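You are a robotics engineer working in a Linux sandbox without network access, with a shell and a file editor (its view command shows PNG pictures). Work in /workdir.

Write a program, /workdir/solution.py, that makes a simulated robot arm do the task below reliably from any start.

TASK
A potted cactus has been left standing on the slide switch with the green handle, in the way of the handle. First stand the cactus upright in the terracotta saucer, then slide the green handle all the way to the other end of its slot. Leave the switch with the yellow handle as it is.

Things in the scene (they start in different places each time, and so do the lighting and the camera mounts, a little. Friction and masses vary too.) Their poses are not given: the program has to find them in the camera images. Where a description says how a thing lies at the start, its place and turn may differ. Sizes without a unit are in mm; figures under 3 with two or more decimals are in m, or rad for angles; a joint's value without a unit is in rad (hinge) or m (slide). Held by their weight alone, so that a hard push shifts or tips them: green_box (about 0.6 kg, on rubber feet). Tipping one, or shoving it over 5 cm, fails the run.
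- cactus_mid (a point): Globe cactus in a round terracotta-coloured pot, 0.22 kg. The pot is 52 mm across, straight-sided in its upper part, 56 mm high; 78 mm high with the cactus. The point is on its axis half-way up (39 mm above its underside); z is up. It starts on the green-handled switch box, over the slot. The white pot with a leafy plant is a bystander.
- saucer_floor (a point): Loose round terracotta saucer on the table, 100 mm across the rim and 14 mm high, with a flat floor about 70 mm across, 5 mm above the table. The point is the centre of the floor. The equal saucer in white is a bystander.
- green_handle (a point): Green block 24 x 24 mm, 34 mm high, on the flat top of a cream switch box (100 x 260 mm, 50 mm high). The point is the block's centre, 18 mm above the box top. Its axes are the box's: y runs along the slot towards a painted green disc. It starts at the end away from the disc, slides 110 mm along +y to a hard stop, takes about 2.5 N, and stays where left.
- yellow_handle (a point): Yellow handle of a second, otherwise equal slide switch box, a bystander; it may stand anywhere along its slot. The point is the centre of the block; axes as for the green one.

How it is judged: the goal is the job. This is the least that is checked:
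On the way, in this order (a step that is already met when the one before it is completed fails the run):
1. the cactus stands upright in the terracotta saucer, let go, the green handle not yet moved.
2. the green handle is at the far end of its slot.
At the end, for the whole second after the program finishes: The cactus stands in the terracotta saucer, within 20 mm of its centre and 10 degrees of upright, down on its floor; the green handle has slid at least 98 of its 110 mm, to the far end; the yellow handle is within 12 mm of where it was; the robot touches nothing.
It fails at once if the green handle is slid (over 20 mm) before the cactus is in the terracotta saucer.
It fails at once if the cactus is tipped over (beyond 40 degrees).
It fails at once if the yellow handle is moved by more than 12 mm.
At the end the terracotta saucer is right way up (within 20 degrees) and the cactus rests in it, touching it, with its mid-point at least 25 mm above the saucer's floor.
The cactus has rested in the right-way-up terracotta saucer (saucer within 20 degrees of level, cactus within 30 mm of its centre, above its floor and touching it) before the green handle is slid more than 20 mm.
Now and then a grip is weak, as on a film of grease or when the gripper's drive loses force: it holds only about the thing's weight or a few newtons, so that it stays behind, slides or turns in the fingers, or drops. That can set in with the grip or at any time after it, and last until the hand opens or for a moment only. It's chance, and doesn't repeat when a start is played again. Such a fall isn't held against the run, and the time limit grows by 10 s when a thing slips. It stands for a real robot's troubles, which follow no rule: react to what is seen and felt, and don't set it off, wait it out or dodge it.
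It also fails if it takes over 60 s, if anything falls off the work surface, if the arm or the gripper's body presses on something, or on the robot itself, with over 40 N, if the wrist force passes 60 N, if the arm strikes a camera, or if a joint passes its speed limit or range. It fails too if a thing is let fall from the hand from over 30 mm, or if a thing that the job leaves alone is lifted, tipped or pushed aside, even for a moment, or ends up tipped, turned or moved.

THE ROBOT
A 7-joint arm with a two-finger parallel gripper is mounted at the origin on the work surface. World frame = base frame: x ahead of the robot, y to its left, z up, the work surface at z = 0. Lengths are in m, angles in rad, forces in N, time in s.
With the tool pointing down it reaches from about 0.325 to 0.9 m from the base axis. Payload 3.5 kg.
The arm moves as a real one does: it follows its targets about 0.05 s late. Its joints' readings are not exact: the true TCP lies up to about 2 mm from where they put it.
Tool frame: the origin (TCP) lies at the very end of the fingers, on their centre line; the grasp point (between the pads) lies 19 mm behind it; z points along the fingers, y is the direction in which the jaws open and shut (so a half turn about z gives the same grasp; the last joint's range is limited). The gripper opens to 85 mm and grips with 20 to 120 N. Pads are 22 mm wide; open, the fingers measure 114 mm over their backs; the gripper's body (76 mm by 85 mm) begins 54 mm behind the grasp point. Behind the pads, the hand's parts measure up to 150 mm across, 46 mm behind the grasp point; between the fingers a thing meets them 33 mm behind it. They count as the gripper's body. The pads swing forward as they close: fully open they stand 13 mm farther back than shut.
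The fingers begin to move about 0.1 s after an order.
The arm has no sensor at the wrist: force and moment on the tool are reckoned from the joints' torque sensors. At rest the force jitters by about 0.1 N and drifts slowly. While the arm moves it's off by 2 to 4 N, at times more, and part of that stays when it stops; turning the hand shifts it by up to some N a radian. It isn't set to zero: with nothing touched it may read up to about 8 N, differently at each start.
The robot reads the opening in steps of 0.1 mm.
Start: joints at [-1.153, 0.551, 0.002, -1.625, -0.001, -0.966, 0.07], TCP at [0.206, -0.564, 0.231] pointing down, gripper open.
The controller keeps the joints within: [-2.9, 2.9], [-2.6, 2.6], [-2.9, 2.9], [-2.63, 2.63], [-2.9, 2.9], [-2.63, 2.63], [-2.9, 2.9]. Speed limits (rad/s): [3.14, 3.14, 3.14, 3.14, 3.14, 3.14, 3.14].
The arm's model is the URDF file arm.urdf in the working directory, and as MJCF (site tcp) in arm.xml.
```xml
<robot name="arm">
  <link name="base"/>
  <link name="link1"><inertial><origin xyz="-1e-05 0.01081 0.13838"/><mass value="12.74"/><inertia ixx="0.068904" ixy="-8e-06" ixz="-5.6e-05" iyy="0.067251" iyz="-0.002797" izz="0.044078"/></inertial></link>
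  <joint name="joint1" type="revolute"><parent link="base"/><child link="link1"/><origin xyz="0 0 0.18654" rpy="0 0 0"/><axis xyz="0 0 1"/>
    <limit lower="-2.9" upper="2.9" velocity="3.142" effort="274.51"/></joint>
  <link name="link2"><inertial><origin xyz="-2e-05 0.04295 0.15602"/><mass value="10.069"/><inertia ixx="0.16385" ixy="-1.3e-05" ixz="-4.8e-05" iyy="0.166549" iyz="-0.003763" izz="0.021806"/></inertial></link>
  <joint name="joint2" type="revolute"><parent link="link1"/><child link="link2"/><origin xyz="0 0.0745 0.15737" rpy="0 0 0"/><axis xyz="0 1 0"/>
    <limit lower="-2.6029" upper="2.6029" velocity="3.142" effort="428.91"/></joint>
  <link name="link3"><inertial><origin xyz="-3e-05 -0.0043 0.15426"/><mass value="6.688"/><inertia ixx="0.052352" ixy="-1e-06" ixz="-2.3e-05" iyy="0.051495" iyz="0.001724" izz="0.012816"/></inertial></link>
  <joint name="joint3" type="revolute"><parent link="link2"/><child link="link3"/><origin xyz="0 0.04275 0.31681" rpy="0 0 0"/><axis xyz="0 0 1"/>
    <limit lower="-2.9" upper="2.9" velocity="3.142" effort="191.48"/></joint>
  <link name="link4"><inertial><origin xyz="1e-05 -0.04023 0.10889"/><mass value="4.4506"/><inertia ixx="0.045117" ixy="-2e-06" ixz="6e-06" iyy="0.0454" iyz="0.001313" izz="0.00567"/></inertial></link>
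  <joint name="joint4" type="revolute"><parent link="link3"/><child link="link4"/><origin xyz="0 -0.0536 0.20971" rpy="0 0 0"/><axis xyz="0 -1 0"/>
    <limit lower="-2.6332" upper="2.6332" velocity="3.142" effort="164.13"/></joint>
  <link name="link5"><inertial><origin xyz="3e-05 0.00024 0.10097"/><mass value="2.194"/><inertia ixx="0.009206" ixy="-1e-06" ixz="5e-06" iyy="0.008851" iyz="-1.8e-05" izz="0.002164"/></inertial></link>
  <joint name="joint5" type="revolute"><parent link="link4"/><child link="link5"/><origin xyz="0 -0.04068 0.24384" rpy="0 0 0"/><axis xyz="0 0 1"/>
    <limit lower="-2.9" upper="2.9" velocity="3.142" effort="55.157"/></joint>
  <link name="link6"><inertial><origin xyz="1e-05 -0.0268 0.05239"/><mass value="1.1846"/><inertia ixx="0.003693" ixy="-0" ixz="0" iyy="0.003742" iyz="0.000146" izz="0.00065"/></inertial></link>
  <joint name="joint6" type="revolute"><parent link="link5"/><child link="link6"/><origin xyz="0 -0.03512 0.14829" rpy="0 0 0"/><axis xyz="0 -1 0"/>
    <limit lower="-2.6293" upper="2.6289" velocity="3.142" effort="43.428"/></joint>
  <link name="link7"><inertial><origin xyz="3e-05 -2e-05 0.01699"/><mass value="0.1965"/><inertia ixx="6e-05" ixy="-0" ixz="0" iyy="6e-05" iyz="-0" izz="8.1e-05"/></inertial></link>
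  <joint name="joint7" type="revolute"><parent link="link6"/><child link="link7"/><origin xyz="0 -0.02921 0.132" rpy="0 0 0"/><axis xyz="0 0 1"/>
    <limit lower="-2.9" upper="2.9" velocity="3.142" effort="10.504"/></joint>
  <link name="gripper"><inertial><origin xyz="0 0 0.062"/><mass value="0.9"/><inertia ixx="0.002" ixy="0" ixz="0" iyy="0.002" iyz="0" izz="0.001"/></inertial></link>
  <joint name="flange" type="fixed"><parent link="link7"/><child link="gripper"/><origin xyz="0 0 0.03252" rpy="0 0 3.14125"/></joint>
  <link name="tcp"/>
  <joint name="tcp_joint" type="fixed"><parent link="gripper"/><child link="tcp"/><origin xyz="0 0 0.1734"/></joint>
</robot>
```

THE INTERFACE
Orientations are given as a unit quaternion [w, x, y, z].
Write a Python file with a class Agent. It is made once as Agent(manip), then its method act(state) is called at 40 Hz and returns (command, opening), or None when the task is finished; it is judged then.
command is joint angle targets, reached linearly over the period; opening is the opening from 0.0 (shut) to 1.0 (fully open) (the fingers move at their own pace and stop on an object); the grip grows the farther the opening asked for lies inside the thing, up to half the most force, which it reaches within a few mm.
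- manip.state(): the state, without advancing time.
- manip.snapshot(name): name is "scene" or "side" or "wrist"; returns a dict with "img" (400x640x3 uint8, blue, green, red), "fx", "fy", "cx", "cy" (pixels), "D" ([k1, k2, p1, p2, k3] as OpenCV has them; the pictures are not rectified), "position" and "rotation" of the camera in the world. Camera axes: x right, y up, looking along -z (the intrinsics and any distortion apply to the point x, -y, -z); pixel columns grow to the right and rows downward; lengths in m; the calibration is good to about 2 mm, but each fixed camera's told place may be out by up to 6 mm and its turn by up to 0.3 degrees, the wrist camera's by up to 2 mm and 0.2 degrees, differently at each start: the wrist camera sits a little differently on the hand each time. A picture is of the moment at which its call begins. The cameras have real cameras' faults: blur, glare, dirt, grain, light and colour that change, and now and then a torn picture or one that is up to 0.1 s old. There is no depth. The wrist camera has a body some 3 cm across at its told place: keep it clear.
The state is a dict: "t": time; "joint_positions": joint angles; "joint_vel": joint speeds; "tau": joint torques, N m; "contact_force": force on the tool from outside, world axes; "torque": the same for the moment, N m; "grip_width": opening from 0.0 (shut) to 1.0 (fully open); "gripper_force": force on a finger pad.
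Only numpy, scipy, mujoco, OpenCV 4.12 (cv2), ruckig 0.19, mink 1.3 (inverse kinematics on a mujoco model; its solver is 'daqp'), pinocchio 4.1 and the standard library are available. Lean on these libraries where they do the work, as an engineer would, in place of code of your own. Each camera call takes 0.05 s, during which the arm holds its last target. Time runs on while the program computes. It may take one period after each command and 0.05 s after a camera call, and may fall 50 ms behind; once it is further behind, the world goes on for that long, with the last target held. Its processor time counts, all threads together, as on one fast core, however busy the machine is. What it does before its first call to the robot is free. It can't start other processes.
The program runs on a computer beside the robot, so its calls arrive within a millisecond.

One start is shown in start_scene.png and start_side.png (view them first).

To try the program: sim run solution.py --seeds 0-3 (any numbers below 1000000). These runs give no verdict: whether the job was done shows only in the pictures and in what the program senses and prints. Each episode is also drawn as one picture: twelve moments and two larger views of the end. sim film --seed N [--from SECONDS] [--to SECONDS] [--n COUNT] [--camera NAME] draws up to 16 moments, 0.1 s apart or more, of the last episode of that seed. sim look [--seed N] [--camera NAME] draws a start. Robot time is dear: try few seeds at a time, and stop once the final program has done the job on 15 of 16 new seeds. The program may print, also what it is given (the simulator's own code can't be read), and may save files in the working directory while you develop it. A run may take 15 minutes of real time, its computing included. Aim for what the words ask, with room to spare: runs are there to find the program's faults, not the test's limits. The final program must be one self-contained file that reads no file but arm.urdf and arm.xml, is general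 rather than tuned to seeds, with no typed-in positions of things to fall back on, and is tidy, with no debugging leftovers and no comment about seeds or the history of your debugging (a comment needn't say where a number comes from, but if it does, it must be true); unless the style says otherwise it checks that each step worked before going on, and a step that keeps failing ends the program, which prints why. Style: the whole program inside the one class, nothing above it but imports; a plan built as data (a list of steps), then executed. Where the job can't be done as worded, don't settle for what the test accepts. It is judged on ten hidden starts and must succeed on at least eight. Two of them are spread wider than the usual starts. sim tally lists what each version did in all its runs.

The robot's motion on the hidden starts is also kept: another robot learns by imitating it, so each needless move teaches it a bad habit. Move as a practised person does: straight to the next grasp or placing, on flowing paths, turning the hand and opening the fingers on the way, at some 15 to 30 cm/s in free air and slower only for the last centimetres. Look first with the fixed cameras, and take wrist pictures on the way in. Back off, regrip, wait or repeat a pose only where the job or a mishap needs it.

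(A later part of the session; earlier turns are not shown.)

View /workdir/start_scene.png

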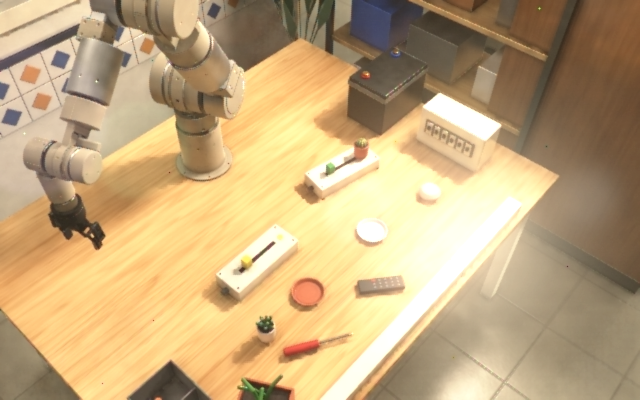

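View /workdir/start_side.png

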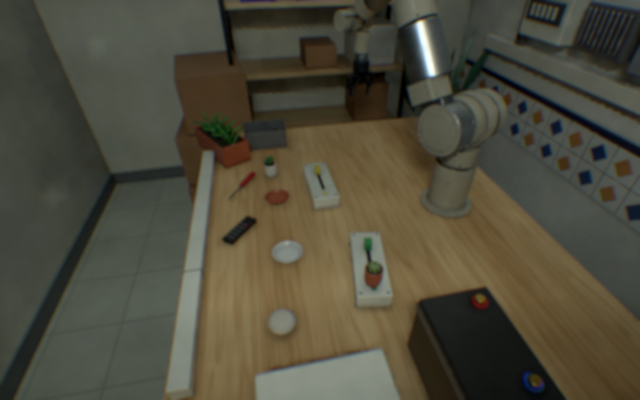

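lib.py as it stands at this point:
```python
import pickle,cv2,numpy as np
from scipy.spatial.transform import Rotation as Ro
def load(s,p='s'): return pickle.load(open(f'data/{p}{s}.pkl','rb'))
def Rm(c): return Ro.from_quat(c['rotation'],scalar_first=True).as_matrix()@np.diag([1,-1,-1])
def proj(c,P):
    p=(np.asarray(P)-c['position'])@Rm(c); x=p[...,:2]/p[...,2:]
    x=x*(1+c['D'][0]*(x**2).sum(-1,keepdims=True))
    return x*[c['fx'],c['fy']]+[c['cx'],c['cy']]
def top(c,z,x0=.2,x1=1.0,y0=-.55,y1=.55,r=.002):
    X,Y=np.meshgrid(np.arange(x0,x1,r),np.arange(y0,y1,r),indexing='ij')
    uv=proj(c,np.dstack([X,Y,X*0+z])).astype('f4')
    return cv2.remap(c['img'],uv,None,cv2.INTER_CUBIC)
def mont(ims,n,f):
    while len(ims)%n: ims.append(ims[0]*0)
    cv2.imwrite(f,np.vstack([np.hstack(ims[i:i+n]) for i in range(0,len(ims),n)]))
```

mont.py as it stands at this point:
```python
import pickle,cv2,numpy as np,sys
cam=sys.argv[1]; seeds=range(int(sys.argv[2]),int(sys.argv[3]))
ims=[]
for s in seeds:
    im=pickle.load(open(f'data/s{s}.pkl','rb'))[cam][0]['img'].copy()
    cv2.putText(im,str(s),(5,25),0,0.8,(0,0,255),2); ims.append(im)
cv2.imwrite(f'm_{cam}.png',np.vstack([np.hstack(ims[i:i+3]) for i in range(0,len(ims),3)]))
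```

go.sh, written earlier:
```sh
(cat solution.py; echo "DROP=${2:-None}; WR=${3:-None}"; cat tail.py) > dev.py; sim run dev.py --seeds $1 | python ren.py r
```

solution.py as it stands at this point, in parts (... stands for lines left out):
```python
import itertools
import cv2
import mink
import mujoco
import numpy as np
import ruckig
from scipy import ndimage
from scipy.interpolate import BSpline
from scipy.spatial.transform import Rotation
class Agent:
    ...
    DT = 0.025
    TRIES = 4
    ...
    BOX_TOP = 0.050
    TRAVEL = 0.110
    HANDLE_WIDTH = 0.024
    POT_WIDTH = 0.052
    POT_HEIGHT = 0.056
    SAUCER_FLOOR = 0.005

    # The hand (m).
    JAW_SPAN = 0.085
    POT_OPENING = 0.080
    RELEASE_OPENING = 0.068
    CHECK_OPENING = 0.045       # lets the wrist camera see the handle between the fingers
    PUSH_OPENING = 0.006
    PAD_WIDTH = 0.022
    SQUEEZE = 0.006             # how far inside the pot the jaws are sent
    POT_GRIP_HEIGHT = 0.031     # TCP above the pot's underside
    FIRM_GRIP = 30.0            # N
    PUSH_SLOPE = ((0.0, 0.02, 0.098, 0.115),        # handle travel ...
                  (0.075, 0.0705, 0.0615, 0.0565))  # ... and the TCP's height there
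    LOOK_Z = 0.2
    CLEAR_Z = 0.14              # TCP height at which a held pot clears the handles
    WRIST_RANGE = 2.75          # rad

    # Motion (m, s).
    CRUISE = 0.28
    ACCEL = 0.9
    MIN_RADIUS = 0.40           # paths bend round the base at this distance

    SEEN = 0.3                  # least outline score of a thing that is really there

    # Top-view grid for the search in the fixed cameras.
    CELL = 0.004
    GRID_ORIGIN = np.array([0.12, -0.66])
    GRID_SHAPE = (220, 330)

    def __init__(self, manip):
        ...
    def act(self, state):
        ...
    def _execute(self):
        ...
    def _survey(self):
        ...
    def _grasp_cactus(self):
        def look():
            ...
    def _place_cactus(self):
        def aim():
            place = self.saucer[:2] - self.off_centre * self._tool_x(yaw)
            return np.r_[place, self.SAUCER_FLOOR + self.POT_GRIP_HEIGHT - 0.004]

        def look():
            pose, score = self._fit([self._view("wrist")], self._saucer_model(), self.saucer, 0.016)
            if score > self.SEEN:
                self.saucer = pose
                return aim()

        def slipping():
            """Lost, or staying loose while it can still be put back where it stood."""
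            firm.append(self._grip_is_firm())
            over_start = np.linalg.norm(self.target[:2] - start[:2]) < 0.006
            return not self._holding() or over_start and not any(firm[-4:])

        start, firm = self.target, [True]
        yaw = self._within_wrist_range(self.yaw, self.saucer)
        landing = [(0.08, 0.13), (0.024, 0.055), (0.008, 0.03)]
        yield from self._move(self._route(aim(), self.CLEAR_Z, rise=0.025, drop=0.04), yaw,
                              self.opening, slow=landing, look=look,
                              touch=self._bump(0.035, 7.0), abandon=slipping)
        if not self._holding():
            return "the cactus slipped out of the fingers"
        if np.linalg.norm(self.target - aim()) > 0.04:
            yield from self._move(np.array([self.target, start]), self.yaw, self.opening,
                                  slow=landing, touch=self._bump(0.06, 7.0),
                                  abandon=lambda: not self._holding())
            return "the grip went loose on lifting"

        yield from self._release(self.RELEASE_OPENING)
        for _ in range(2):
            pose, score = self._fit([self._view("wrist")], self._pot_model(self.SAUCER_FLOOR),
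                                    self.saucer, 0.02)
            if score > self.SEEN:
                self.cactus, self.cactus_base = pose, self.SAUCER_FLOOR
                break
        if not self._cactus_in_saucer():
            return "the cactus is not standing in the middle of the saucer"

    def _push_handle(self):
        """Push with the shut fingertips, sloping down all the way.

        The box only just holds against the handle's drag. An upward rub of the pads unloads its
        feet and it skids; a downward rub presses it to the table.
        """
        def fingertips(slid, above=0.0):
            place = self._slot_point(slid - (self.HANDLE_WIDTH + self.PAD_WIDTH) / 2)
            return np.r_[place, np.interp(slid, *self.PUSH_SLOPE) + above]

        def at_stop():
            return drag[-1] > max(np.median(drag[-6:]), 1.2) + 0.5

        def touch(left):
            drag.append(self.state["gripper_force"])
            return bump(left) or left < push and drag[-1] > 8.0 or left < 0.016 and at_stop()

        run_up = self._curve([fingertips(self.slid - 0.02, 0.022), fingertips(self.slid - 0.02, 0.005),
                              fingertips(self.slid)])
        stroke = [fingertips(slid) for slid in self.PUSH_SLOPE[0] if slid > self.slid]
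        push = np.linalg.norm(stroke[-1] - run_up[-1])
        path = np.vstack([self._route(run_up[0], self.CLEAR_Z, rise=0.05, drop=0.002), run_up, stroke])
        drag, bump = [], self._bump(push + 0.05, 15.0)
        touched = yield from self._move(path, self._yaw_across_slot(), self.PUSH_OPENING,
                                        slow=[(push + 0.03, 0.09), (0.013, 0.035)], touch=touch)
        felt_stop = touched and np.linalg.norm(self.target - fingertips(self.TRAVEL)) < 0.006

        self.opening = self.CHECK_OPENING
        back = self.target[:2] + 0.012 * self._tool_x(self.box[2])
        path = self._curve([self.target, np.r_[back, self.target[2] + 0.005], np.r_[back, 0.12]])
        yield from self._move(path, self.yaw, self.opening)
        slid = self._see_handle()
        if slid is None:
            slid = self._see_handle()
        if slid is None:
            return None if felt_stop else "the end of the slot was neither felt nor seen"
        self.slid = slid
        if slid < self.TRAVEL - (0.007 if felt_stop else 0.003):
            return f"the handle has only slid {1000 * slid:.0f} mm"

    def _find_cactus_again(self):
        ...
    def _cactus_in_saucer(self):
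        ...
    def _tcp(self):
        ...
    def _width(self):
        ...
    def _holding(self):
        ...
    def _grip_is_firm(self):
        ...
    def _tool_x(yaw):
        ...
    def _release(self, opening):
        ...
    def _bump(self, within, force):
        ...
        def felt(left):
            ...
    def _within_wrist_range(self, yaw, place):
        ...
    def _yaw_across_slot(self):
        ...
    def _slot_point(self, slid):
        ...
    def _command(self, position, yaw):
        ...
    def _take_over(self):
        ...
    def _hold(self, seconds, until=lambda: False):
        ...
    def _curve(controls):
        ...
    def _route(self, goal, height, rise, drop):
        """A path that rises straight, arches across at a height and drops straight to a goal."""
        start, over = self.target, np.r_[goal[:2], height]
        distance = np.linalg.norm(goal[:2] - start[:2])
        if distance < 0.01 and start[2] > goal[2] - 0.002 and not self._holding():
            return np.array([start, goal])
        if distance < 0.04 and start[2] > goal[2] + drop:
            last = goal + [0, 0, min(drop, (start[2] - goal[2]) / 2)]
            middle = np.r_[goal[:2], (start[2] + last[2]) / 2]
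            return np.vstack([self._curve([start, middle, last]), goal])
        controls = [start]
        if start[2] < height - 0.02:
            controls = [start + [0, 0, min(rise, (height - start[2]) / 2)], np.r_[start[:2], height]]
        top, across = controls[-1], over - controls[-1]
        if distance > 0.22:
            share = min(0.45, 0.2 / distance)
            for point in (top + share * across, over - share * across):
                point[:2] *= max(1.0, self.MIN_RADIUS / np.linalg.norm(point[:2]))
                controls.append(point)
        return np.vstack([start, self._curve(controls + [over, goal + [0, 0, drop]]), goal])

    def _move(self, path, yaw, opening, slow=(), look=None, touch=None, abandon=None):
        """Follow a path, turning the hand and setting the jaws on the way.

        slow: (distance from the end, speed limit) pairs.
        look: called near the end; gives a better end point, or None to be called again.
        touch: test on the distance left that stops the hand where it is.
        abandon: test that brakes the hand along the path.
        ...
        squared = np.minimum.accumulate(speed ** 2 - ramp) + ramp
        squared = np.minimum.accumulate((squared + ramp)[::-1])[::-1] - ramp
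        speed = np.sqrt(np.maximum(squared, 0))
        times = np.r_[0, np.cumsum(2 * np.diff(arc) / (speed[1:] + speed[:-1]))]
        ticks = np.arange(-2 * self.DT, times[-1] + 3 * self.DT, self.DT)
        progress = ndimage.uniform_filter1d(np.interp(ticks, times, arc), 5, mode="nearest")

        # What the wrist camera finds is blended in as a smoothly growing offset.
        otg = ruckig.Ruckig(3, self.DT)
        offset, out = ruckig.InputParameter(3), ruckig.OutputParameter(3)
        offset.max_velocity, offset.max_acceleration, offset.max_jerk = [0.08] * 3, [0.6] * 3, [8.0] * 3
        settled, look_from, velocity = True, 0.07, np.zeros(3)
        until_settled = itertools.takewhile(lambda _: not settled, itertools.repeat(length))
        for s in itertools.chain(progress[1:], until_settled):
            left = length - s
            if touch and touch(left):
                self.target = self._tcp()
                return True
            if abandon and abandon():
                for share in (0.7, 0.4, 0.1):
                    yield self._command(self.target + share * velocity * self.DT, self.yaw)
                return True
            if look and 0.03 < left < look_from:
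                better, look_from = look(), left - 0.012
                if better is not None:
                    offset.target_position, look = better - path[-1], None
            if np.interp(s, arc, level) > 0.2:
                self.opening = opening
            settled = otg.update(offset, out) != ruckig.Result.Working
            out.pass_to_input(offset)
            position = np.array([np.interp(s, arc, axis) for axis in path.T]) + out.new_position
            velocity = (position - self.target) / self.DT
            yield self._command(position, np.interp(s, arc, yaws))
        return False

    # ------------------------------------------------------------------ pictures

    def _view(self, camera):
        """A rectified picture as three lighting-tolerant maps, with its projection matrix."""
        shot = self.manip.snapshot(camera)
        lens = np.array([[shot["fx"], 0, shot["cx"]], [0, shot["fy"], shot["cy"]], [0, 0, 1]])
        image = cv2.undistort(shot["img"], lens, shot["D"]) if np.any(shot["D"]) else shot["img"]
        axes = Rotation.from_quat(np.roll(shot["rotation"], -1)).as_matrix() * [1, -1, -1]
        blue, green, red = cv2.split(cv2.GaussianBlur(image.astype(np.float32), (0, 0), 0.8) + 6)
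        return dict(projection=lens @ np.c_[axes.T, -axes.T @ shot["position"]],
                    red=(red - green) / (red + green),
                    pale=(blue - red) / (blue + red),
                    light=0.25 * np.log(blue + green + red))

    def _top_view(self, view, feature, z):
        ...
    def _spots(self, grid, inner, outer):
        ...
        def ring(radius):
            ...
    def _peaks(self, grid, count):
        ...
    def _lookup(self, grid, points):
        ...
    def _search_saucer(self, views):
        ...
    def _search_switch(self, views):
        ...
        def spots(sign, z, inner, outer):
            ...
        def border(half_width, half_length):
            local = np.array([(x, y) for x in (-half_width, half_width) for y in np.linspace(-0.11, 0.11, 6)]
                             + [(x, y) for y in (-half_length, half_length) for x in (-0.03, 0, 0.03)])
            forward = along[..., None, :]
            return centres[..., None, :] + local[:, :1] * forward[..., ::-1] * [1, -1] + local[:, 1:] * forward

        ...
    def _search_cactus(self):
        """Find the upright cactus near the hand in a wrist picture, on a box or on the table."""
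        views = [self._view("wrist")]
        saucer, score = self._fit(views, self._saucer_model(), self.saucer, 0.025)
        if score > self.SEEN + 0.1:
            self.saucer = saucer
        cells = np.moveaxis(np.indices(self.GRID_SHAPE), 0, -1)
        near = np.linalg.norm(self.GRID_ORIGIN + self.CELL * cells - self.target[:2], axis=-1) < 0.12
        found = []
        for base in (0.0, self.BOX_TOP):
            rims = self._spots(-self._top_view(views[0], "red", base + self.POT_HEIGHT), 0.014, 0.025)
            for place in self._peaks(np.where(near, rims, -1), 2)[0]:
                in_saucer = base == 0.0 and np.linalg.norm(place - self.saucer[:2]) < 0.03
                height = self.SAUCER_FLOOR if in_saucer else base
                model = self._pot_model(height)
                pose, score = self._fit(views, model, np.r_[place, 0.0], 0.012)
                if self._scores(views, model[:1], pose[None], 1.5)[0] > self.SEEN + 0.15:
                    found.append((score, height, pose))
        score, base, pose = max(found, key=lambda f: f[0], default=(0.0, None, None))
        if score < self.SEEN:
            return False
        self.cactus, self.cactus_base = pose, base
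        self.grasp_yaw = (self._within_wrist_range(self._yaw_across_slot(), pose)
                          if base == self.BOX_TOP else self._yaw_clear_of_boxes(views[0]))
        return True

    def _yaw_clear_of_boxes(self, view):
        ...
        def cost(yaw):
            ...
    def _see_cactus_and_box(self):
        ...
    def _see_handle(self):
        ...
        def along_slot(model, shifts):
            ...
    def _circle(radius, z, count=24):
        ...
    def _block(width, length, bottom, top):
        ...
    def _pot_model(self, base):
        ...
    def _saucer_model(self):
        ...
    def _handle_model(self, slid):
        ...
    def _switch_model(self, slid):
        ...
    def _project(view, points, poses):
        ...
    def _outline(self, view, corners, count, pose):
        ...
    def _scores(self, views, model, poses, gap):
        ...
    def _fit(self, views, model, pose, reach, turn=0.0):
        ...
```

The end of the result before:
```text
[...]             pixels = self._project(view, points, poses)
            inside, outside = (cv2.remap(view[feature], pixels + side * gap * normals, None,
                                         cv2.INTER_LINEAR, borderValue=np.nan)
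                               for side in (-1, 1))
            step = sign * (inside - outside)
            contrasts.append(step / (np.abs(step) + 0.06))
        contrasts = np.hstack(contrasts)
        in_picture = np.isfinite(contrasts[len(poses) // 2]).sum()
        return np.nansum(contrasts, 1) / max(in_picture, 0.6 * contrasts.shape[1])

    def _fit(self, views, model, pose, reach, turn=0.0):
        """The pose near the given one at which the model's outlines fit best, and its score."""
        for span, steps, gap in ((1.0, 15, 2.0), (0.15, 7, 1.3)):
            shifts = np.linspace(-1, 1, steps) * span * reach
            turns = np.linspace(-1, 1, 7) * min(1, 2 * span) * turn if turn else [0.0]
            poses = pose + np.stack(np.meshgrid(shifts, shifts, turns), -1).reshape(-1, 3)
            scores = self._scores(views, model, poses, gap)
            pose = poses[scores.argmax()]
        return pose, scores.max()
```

```bash
cd /workdir; python - <<'E'
s=open('solution.py').read()
def sub(a,b,new):
    global s
    i=s.index(a); j=s.index(b,i); s=s[:i]+new+s[j:]
def rep(a,b):
    global s
    assert a in s,a
    s=s.replace(a,b)
rep("if distance < 0.01 and start[2] > goal[2] - 0.002 and not self._holding():","if distance < 0.01:")
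sub("            firm.append(self._grip","        yaw = self._within",'''            nonlocal put_back
            firm.append(self._grip_is_firm())
            put_back = not any(firm[-4:]) and np.linalg.norm(self.target[:2] - start[:2]) < 0.006
            return put_back or not self._holding()

        start, firm, put_back = self.target, [True], False
''')
rep("if np.linalg.norm(self.target - aim()) > 0.04:","if put_back:")
rep("Push with the shut fingertips","Push with the nearly shut fingertips")
rep("return bump(left) or left < push and drag[-1] > 8.0 or left < 0.016 and at_stop()","jammed = left < push and drag[-1] > 8.0\n            return bump(left) or jammed or (left < 0.016 and at_stop())")
sub("    # The hand (m).","    # Motion",'''    # The hand (m).
    JAW_SPAN = 0.085
    PAD_WIDTH = 0.022
    POT_OPENING = 0.080
    RELEASE_OPENING = 0.068
    PUSH_OPENING = 0.006
    CHECK_OPENING = 0.045       # lets the wrist camera see the handle between the fingers
    SQUEEZE = 0.006             # how far inside the pot the jaws are sent
    FIRM_GRIP = 30.0            # N
    WRIST_RANGE = 2.75          # rad

    # Heights of the TCP (m).
    POT_GRIP_HEIGHT = 0.031     # above the pot's underside
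    CLEAR_Z = 0.14              # a held pot clears the handles
    LOOK_Z = 0.2                # for finding a lost cactus
    PUSH_SLOPE = ((0.0, 0.02, 0.098, 0.115),        # handle travel ...
                  (0.075, 0.0705, 0.0615, 0.0565))  # ... and the height there

''')
sub("    def _move(","        # What the wrist camera finds",'''    def _schedule(self, path, yaw, slow):
        """Time a path. Per control period: position, yaw, share of the crossing done, distance left."""
        knots = np.r_[0, np.cumsum(np.linalg.norm(np.diff(path, axis=0), axis=1) + 1e-9)]
        arc = np.linspace(0, knots[-1], int(knots[-1] / 0.001) + 3)
        path = np.column_stack([np.interp(arc, knots, axis) for axis in path.T])
        left = arc[-1] - arc

        # The hand turns while it crosses over the things, not while it is down among them.
        sideways = np.linalg.norm(np.gradient(path[:, :2], axis=0), axis=1)
        crossed = np.cumsum((sideways + 0.05 * arc[1]) * (path[:, 2] > 0.1) + 1e-9)
        crossed = (crossed - crossed[0]) / (crossed[-1] - crossed[0])
        yaws = self.yaw + (yaw - self.yaw) * crossed ** 2 * (3 - 2 * crossed)

        # The speed is limited by bends, by the hand's turning, by the slow zones and by acceleration.
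        bend = np.linalg.norm(np.gradient(np.gradient(path, arc, axis=0), arc, axis=0), axis=1)
        speed = np.minimum(self.CRUISE, np.sqrt(self.BEND_ACCEL / (bend + 1e-3)))
        speed = np.minimum(speed, self.TURN_RATE / (np.abs(np.gradient(yaws, arc)) + 1e-3))
        for within, limit in slow:
            speed = np.where(left <= within, np.minimum(speed, limit), speed)
        speed[[0, -1]] = 0.0
        ramp = 2 * self.ACCEL * arc
        squared = np.minimum.accumulate(speed ** 2 - ramp) + ramp
        squared = np.minimum.accumulate((squared + ramp)[::-1])[::-1] - ramp
        speed = np.sqrt(np.maximum(squared, 0))

        times = np.r_[0, np.cumsum(2 * np.diff(arc) / (speed[1:] + speed[:-1]))]
        ticks = np.arange(-self.DT, times[-1] + 3 * self.DT, self.DT)
        progress = ndimage.uniform_filter1d(np.interp(ticks, times, arc), 5, mode="nearest")
        rows = np.column_stack([np.interp(progress, arc, column)
                                for column in (*path.T, yaws, crossed, left)])
        return [(row[:3], *row[3:]) for row in rows]

    def _move(self, path, yaw, opening, slow=(), look=None, touch=None, abandon=None):
        """Follow a path, turning the hand and setting the jaws on the way.

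        slow: (distance from the end, speed limit) pairs.
        look: called near the end; gives a better end point, or None to be called again.
        touch: test on the distance left that stops the hand where it is.
        abandon: test that brakes the hand along the path.
        Returns whether the move was cut short.
        """
        schedule = self._schedule(path, yaw, slow)

''')
sub("        until_settled =","            if touch and",'''        until_settled = itertools.takewhile(lambda _: not settled, itertools.repeat(schedule[-1]))
        for position, heading, crossed, left in itertools.chain(schedule, until_settled):
''')
sub("            if np.interp(s, arc, level)","        return False\n\n    # ---",'''            if crossed > 0.2:
                self.opening = opening
            settled = otg.update(offset, out) != ruckig.Result.Working
            out.pass_to_input(offset)
            position = position + out.new_position
            velocity = (position - self.target) / self.DT
            yield self._command(position, heading)
''')
rep("    ACCEL = 0.9\n","    ACCEL = 0.9\n    BEND_ACCEL = 1.0\n    TURN_RATE = 1.5             # rad/s\n")
rep('''            local = np.array([(x, y) for x in (-half_width, half_width) for y in np.linspace(-0.11, 0.11, 6)]
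                             + [(x, y) for y in (-half_length, half_length) for x in (-0.03, 0, 0.03)])
            forward = along[..., None, :]
            return centres[..., None, :] + local[:, :1] * forward[..., ::-1] * [1, -1] + local[:, 1:] * forward
''','''            local = np.array([*itertools.product((-half_width, half_width), np.linspace(-0.11, 0.11, 6)),
                              *itertools.product((-0.03, 0, 0.03), (-half_length, half_length))])
            forward = along[..., None, :]
            across = forward[..., ::-1] * [1, -1]
            return centres[..., None, :] + local[:, :1] * across + local[:, 1:] * forward
''')
rep('''        """A rectified picture as three lighting-tolerant maps, with its projection matrix."""''','''        """An undistorted picture as three lighting-tolerant maps, with its projection matrix."""''')
open('solution.py','w').write(s)
E
awk 'length>108' solution.py; sim run solution.py --seeds 100-107
```

```text
seed 100: ran (11.77 s, 0.07 s of it while the program computed)
  peaks (forces smoothed over 0.04 s; joint_speed as a share of its limit): {'wrist_N': 8.55, 'joint_speed': 0.39}
  printed:
    Done after 10.4 s
seed 101: ran (12.82 s, 0.1 s of it while the program computed)
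  peaks (forces smoothed over 0.04 s; joint_speed as a share of its limit): {'wrist_N': 11.71, 'joint_speed': 0.32}
  printed:
    Done after 11.5 s
seed 102: ran (12.62 s)
  peaks (forces smoothed over 0.04 s; joint_speed as a share of its limit): {'wrist_N': 8.57, 'joint_speed': 0.53}
  printed:
    Done after 11.3 s
seed 103: ran (14.75 s, 0.05 s of it while the program computed)
  peaks (forces smoothed over 0.04 s; joint_speed as a share of its limit): {'wrist_N': 8.08, 'joint_speed': 0.26}
  printed:
    Done after 13.4 s
seed 104: ran (11.04 s, 0.07 s of it while the program computed)
  peaks (forces smoothed over 0.04 s; joint_speed as a share of its limit): {'wrist_N': 10.01, 'joint_speed': 0.27}
  printed:
    Done after 9.7 s
seed 105: ran (12.35 s, 0.05 s of it while the program computed)
  peaks (forces smoothed over 0.04 s; joint_speed as a share of its limit): {'wrist_N': 9.47, 'joint_speed': 0.28}
  printed:
    Done after 11.0 s
seed 106: ran (12.3 s, 0.05 s of it while the program computed)
  peaks (forces smoothed over 0.04 s; joint_speed as a share of its limit): {'wrist_N': 10.86, 'joint_speed': 0.31}
  printed:
    Done after 10.9 s
seed 107: ran (11.33 s, 0.06 s of it while the program computed)
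  peaks (forces smoothed over 0.04 s; joint_speed as a share of its limit): {'wrist_N': 14.37, 'joint_speed': 0.27}
  printed:
    Done after 10.0 s
seed 100 drawn, picture: /workdir/pics/film_75_100.png
seed 101 drawn, picture: /workdir/pics/film_75_101.png
seed 102 drawn, picture: /workdir/pics/film_75_102.png
seed 103 drawn, picture: /workdir/pics/film_75_103.png
seed 104 drawn, picture: /workdir/pics/film_75_104.png
seed 105 drawn, picture: /workdir/pics/film_75_105.png
seed 106 drawn, picture: /workdir/pics/film_75_106.png
seed 107 drawn, picture: /workdir/pics/film_75_107.png
8 run
```

```bash
cd /workdir; sim run solution.py --seeds 108-115 | grep -v "drawn\|printed"; cat > ends.py <<'E'
import cv2,glob,sys,numpy as np
from lib import mont
ims=[]
for s in range(int(sys.argv[1]),int(sys.argv[2])+1):
    im=cv2.imread(sorted(glob.glob(f'pics/film_*_{s}.png'),key=lambda f:int(f.split('_')[1]))[-1])
    a=cv2.resize(im[50:225,70:260],None,fx=2,fy=2); b=cv2.resize(im[500:675,970:1160],None,fx=2,fy=2)
    w=cv2.resize(im[675:1125,150:450],(233,350))
    o=np.hstack([a,b,w]); cv2.putText(o,str(s),(5,25),0,.8,(0,0,255),2); ims.append(o)
mont(ims,2,sys.argv[3])
E
python ends.py 100 107 a.png; python ends.py 108 115 b.png
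```

View /workdir/a.png

View /workdir/b.png

```text
seed 108: ran (11.41 s, 0.06 s of it while the program computed)
  peaks (forces smoothed over 0.04 s; joint_speed as a share of its limit): {'wrist_N': 9.48, 'joint_speed': 0.32}
    Done after 10.1 s
seed 109: ran (12.95 s, 0.07 s of it while the program computed)
  peaks (forces smoothed over 0.04 s; joint_speed as a share of its limit): {'wrist_N': 11.05, 'joint_speed': 0.33}
    Done after 11.6 s
seed 110: ran (13.46 s, 0.06 s of it while the program computed)
  peaks (forces smoothed over 0.04 s; joint_speed as a share of its limit): {'wrist_N': 8.29, 'joint_speed': 0.28}
    Done after 12.1 s
seed 111: ran (12.17 s, 0.07 s of it while the program computed)
  peaks (forces smoothed over 0.04 s; joint_speed as a share of its limit): {'wrist_N': 9.95, 'joint_speed': 0.17}
    Done after 10.8 s
seed 112: ran (11.57 s, 0.07 s of it while the program computed)
  peaks (forces smoothed over 0.04 s; joint_speed as a share of its limit): {'wrist_N': 9.99, 'joint_speed': 0.26}
    Done after 10.2 s
seed 113: ran (12.6 s, 0.05 s of it while the program computed)
  peaks (forces smoothed over 0.04 s; joint_speed as a share of its limit): {'wrist_N': 7.99, 'joint_speed': 0.31}
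    Done after 11.2 s
seed 114: ran (11.64 s, 0.07 s of it while the program computed)
  peaks (forces smoothed over 0.04 s; joint_speed as a share of its limit): {'wrist_N': 6.83, 'joint_speed': 0.26}
    Done after 10.3 s
seed 115: ran (12.62 s, 0.09 s of it while the program computed)
  peaks (forces smoothed over 0.04 s; joint_speed as a share of its limit): {'wrist_N': 8.76, 'joint_speed': 0.31}
    Done after 11.3 s
8 run
```

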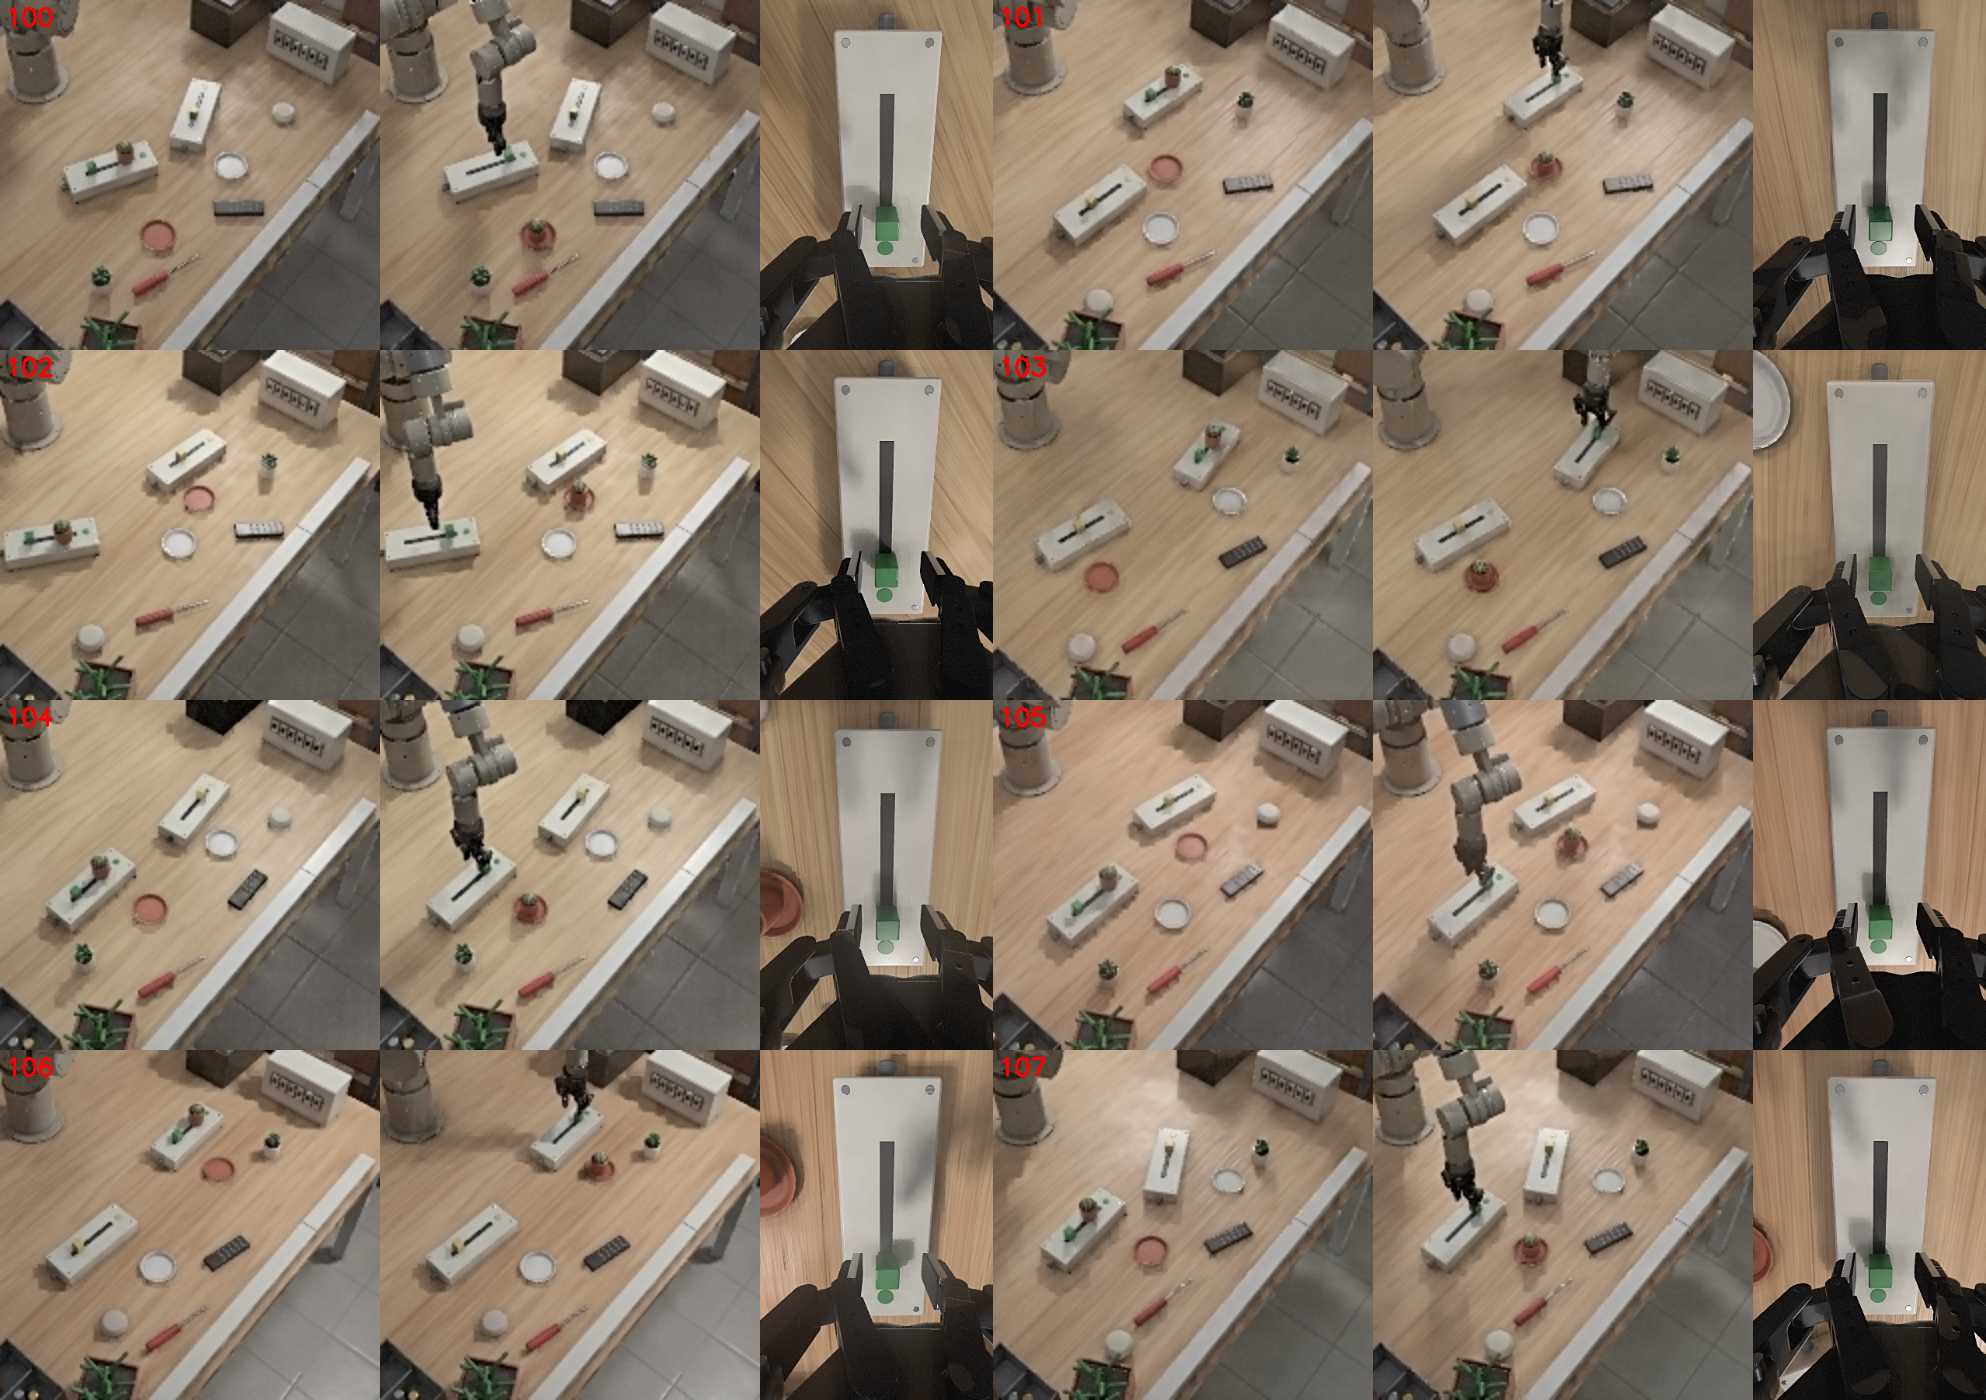

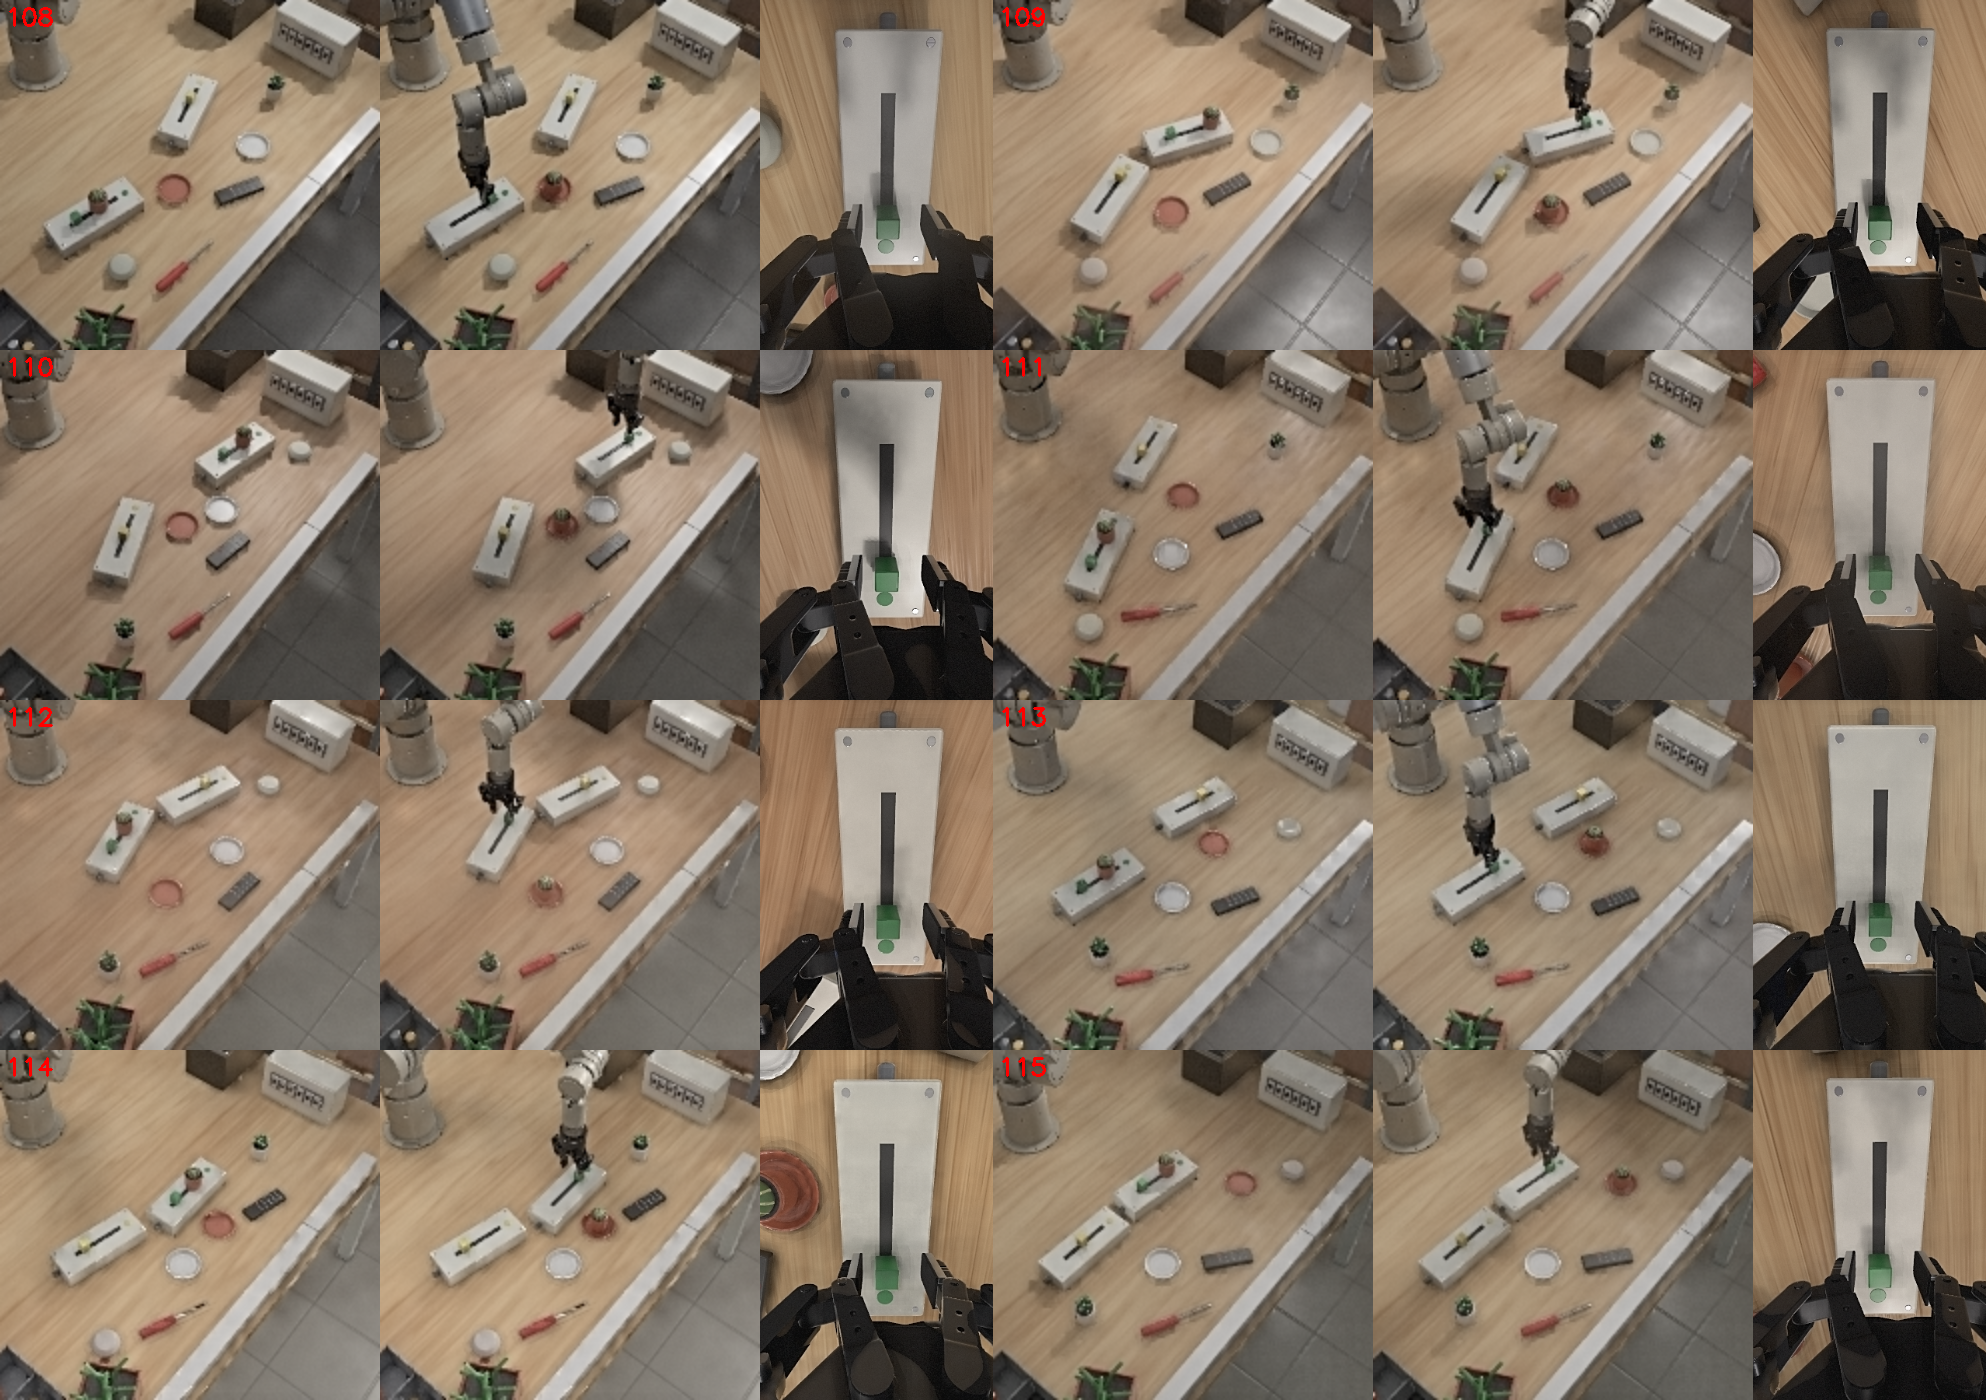

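```bash
cd /workdir; cat > stub.py <<'E'
import warnings; warnings.simplefilter('error')
from lib import *
import solution
def trial(mode):
    D=load(1,'p'); st=dict(load(1)['st'])
    class M:
        def snapshot(s,n): return dict(scene=D['fixed'][0],side=D['fixed'][1],wrist=D['pics'][5][1])[n]
        def state(s): return st
    A=solution.Agent(M()); w=.085; weak=None; q0=st['joint_positions']; vmax=0
    A._see_handle=lambda:.11
    for k in range(2400):
        r=A.act(dict(st))
        if r is None: break
        q,o=r; vmax=max(vmax,abs(q-q0).max()*40); q0=q
        if weak is None and w<.051 and o>.5 and A.target[2]>.083: weak=True
        if weak and o>.7: weak=False
        floor=.05 if o>.5 and not(weak and mode=='lost') else 0
        w=max(floor,w+np.clip(o*.085-w,-.0035,.0035))
        st.update(t=k/40,joint_positions=q,grip_width=w/.085,gripper_force=(5. if weak else 60.) if w==.05 else 0.)
        if A.target[2]<.04 and o>.7: A.cactus,A.cactus_base=A.saucer,A.SAUCER_FLOOR; A._fit=lambda v,m,p,*a,**k:(p,.6)
    print(mode,'max joint rate %.2f'%vmax)
trial('loose'); trial('lost')
E
python stub.py; sim tally solution.py; grep -n "print(\|seed" solution.py; mkdir -p dev; mv cap.py ren.py mont.py lib.py coarse.py probe.py off.py tail.py go.sh plot.py ov.py hv.py summ.py ends.py stub.py dev.py data a.png b.png m_*.png dev/; rm -rf __pycache__; ls
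```

```text
5.2 s, place cactus: the grip went loose on lifting
Done after 12.4 s
loose max joint rate 0.80
4.6 s, place cactus: the cactus slipped out of the fingers
Done after 11.9 s
lost max joint rate 0.80
version 1, cap.py: 2 runs, on seeds 0-1; peak wrist force 0 N, highest fall 0 mm, largest shift of a thing to be left alone 0 mm
version 2, cap.py: 24 runs, on seeds 0-23; peak wrist force 0 N, highest fall 0 mm, largest shift of a thing to be left alone 0 mm
version 3, probe.py: 6 runs, on seeds 0-3,6,22; peak wrist force 6 N, highest fall 0 mm, largest shift of a thing to be left alone 0 mm
version 4, dev.py: 4 runs, on seeds 0-3; peak wrist force 10 N, highest fall 0 mm, largest shift of a thing to be left alone 0 mm
version 5, dev.py: 4 runs, on seeds 0-3; peak wrist force 14 N, highest fall 0 mm, largest shift of a thing to be left alone 0 mm
version 6, dev.py: 4 runs, on seeds 0-3; peak wrist force 13 N, highest fall 0 mm, largest shift of a thing to be left alone 0 mm
version 7, dev.py: 12 runs, on seeds 4-15; peak wrist force 16 N, highest fall 0 mm, largest shift of a thing to be left alone 0 mm
version 8, dev.py: 6 runs, on seeds 16-21; peak wrist force 30 N, highest fall 88 mm, largest shift of a thing to be left alone 1 mm
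version 9, dev.py: 3 runs, on seeds 18-20; peak wrist force 12 N, highest fall 19 mm, largest shift of a thing to be left alone 0 mm
version 10, dev.py: 2 runs, on seeds 21-22; peak wrist force 17 N, highest fall 10 mm, largest shift of a thing to be left alone 0 mm
version 11, solution.py as it stands: 16 runs, on seeds 100-115; peak wrist force 14 N, highest fall 0 mm, largest shift of a thing to be left alone 0 mm
116:            print(f"{self.state['t']:.1f} s, {name}: {problem}")
119:                print(f"Giving up on '{name}': {dead_end or problem}")
122:        print(f"Done after {self.state['t']:.1f} s")
arm.urdf
arm.xml
dev
pics
solution.py
start_scene.png
start_side.png
Exception ignored in: <_io.FileIO name='data/p1.pkl' mode='rb' closefd=True>
Traceback (most recent call last):
  File "/workdir/lib.py", line 3, in load
    def load(s,p='s'): return pickle.load(open(f'data/{p}{s}.pkl','rb'))
ResourceWarning: unclosed file <_io.BufferedReader name='data/p1.pkl'>
Exception ignored in: <_io.FileIO name='data/s1.pkl' mode='rb' closefd=True>
Traceback (most recent call last):
  File "/workdir/lib.py", line 3, in load
    def load(s,p='s'): return pickle.load(open(f'data/{p}{s}.pkl','rb'))
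ResourceWarning: unclosed file <_io.BufferedReader name='data/s1.pkl'>
Exception ignored in: <_io.FileIO name='data/p1.pkl' mode='rb' closefd=True>
Traceback (most recent call last):
  File "/workdir/lib.py", line 3, in load
    def load(s,p='s'): return pickle.load(open(f'data/{p}{s}.pkl','rb'))
ResourceWarning: unclosed file <_io.BufferedReader name='data/p1.pkl'>
Exception ignored in: <_io.FileIO name='data/s1.pkl' mode='rb' closefd=True>
Traceback (most recent call last):
  File "/workdir/lib.py", line 3, in load
    def load(s,p='s'): return pickle.load(open(f'data/{p}{s}.pkl','rb'))
ResourceWarning: unclosed file <_io.BufferedReader name='data/s1.pkl'>
```

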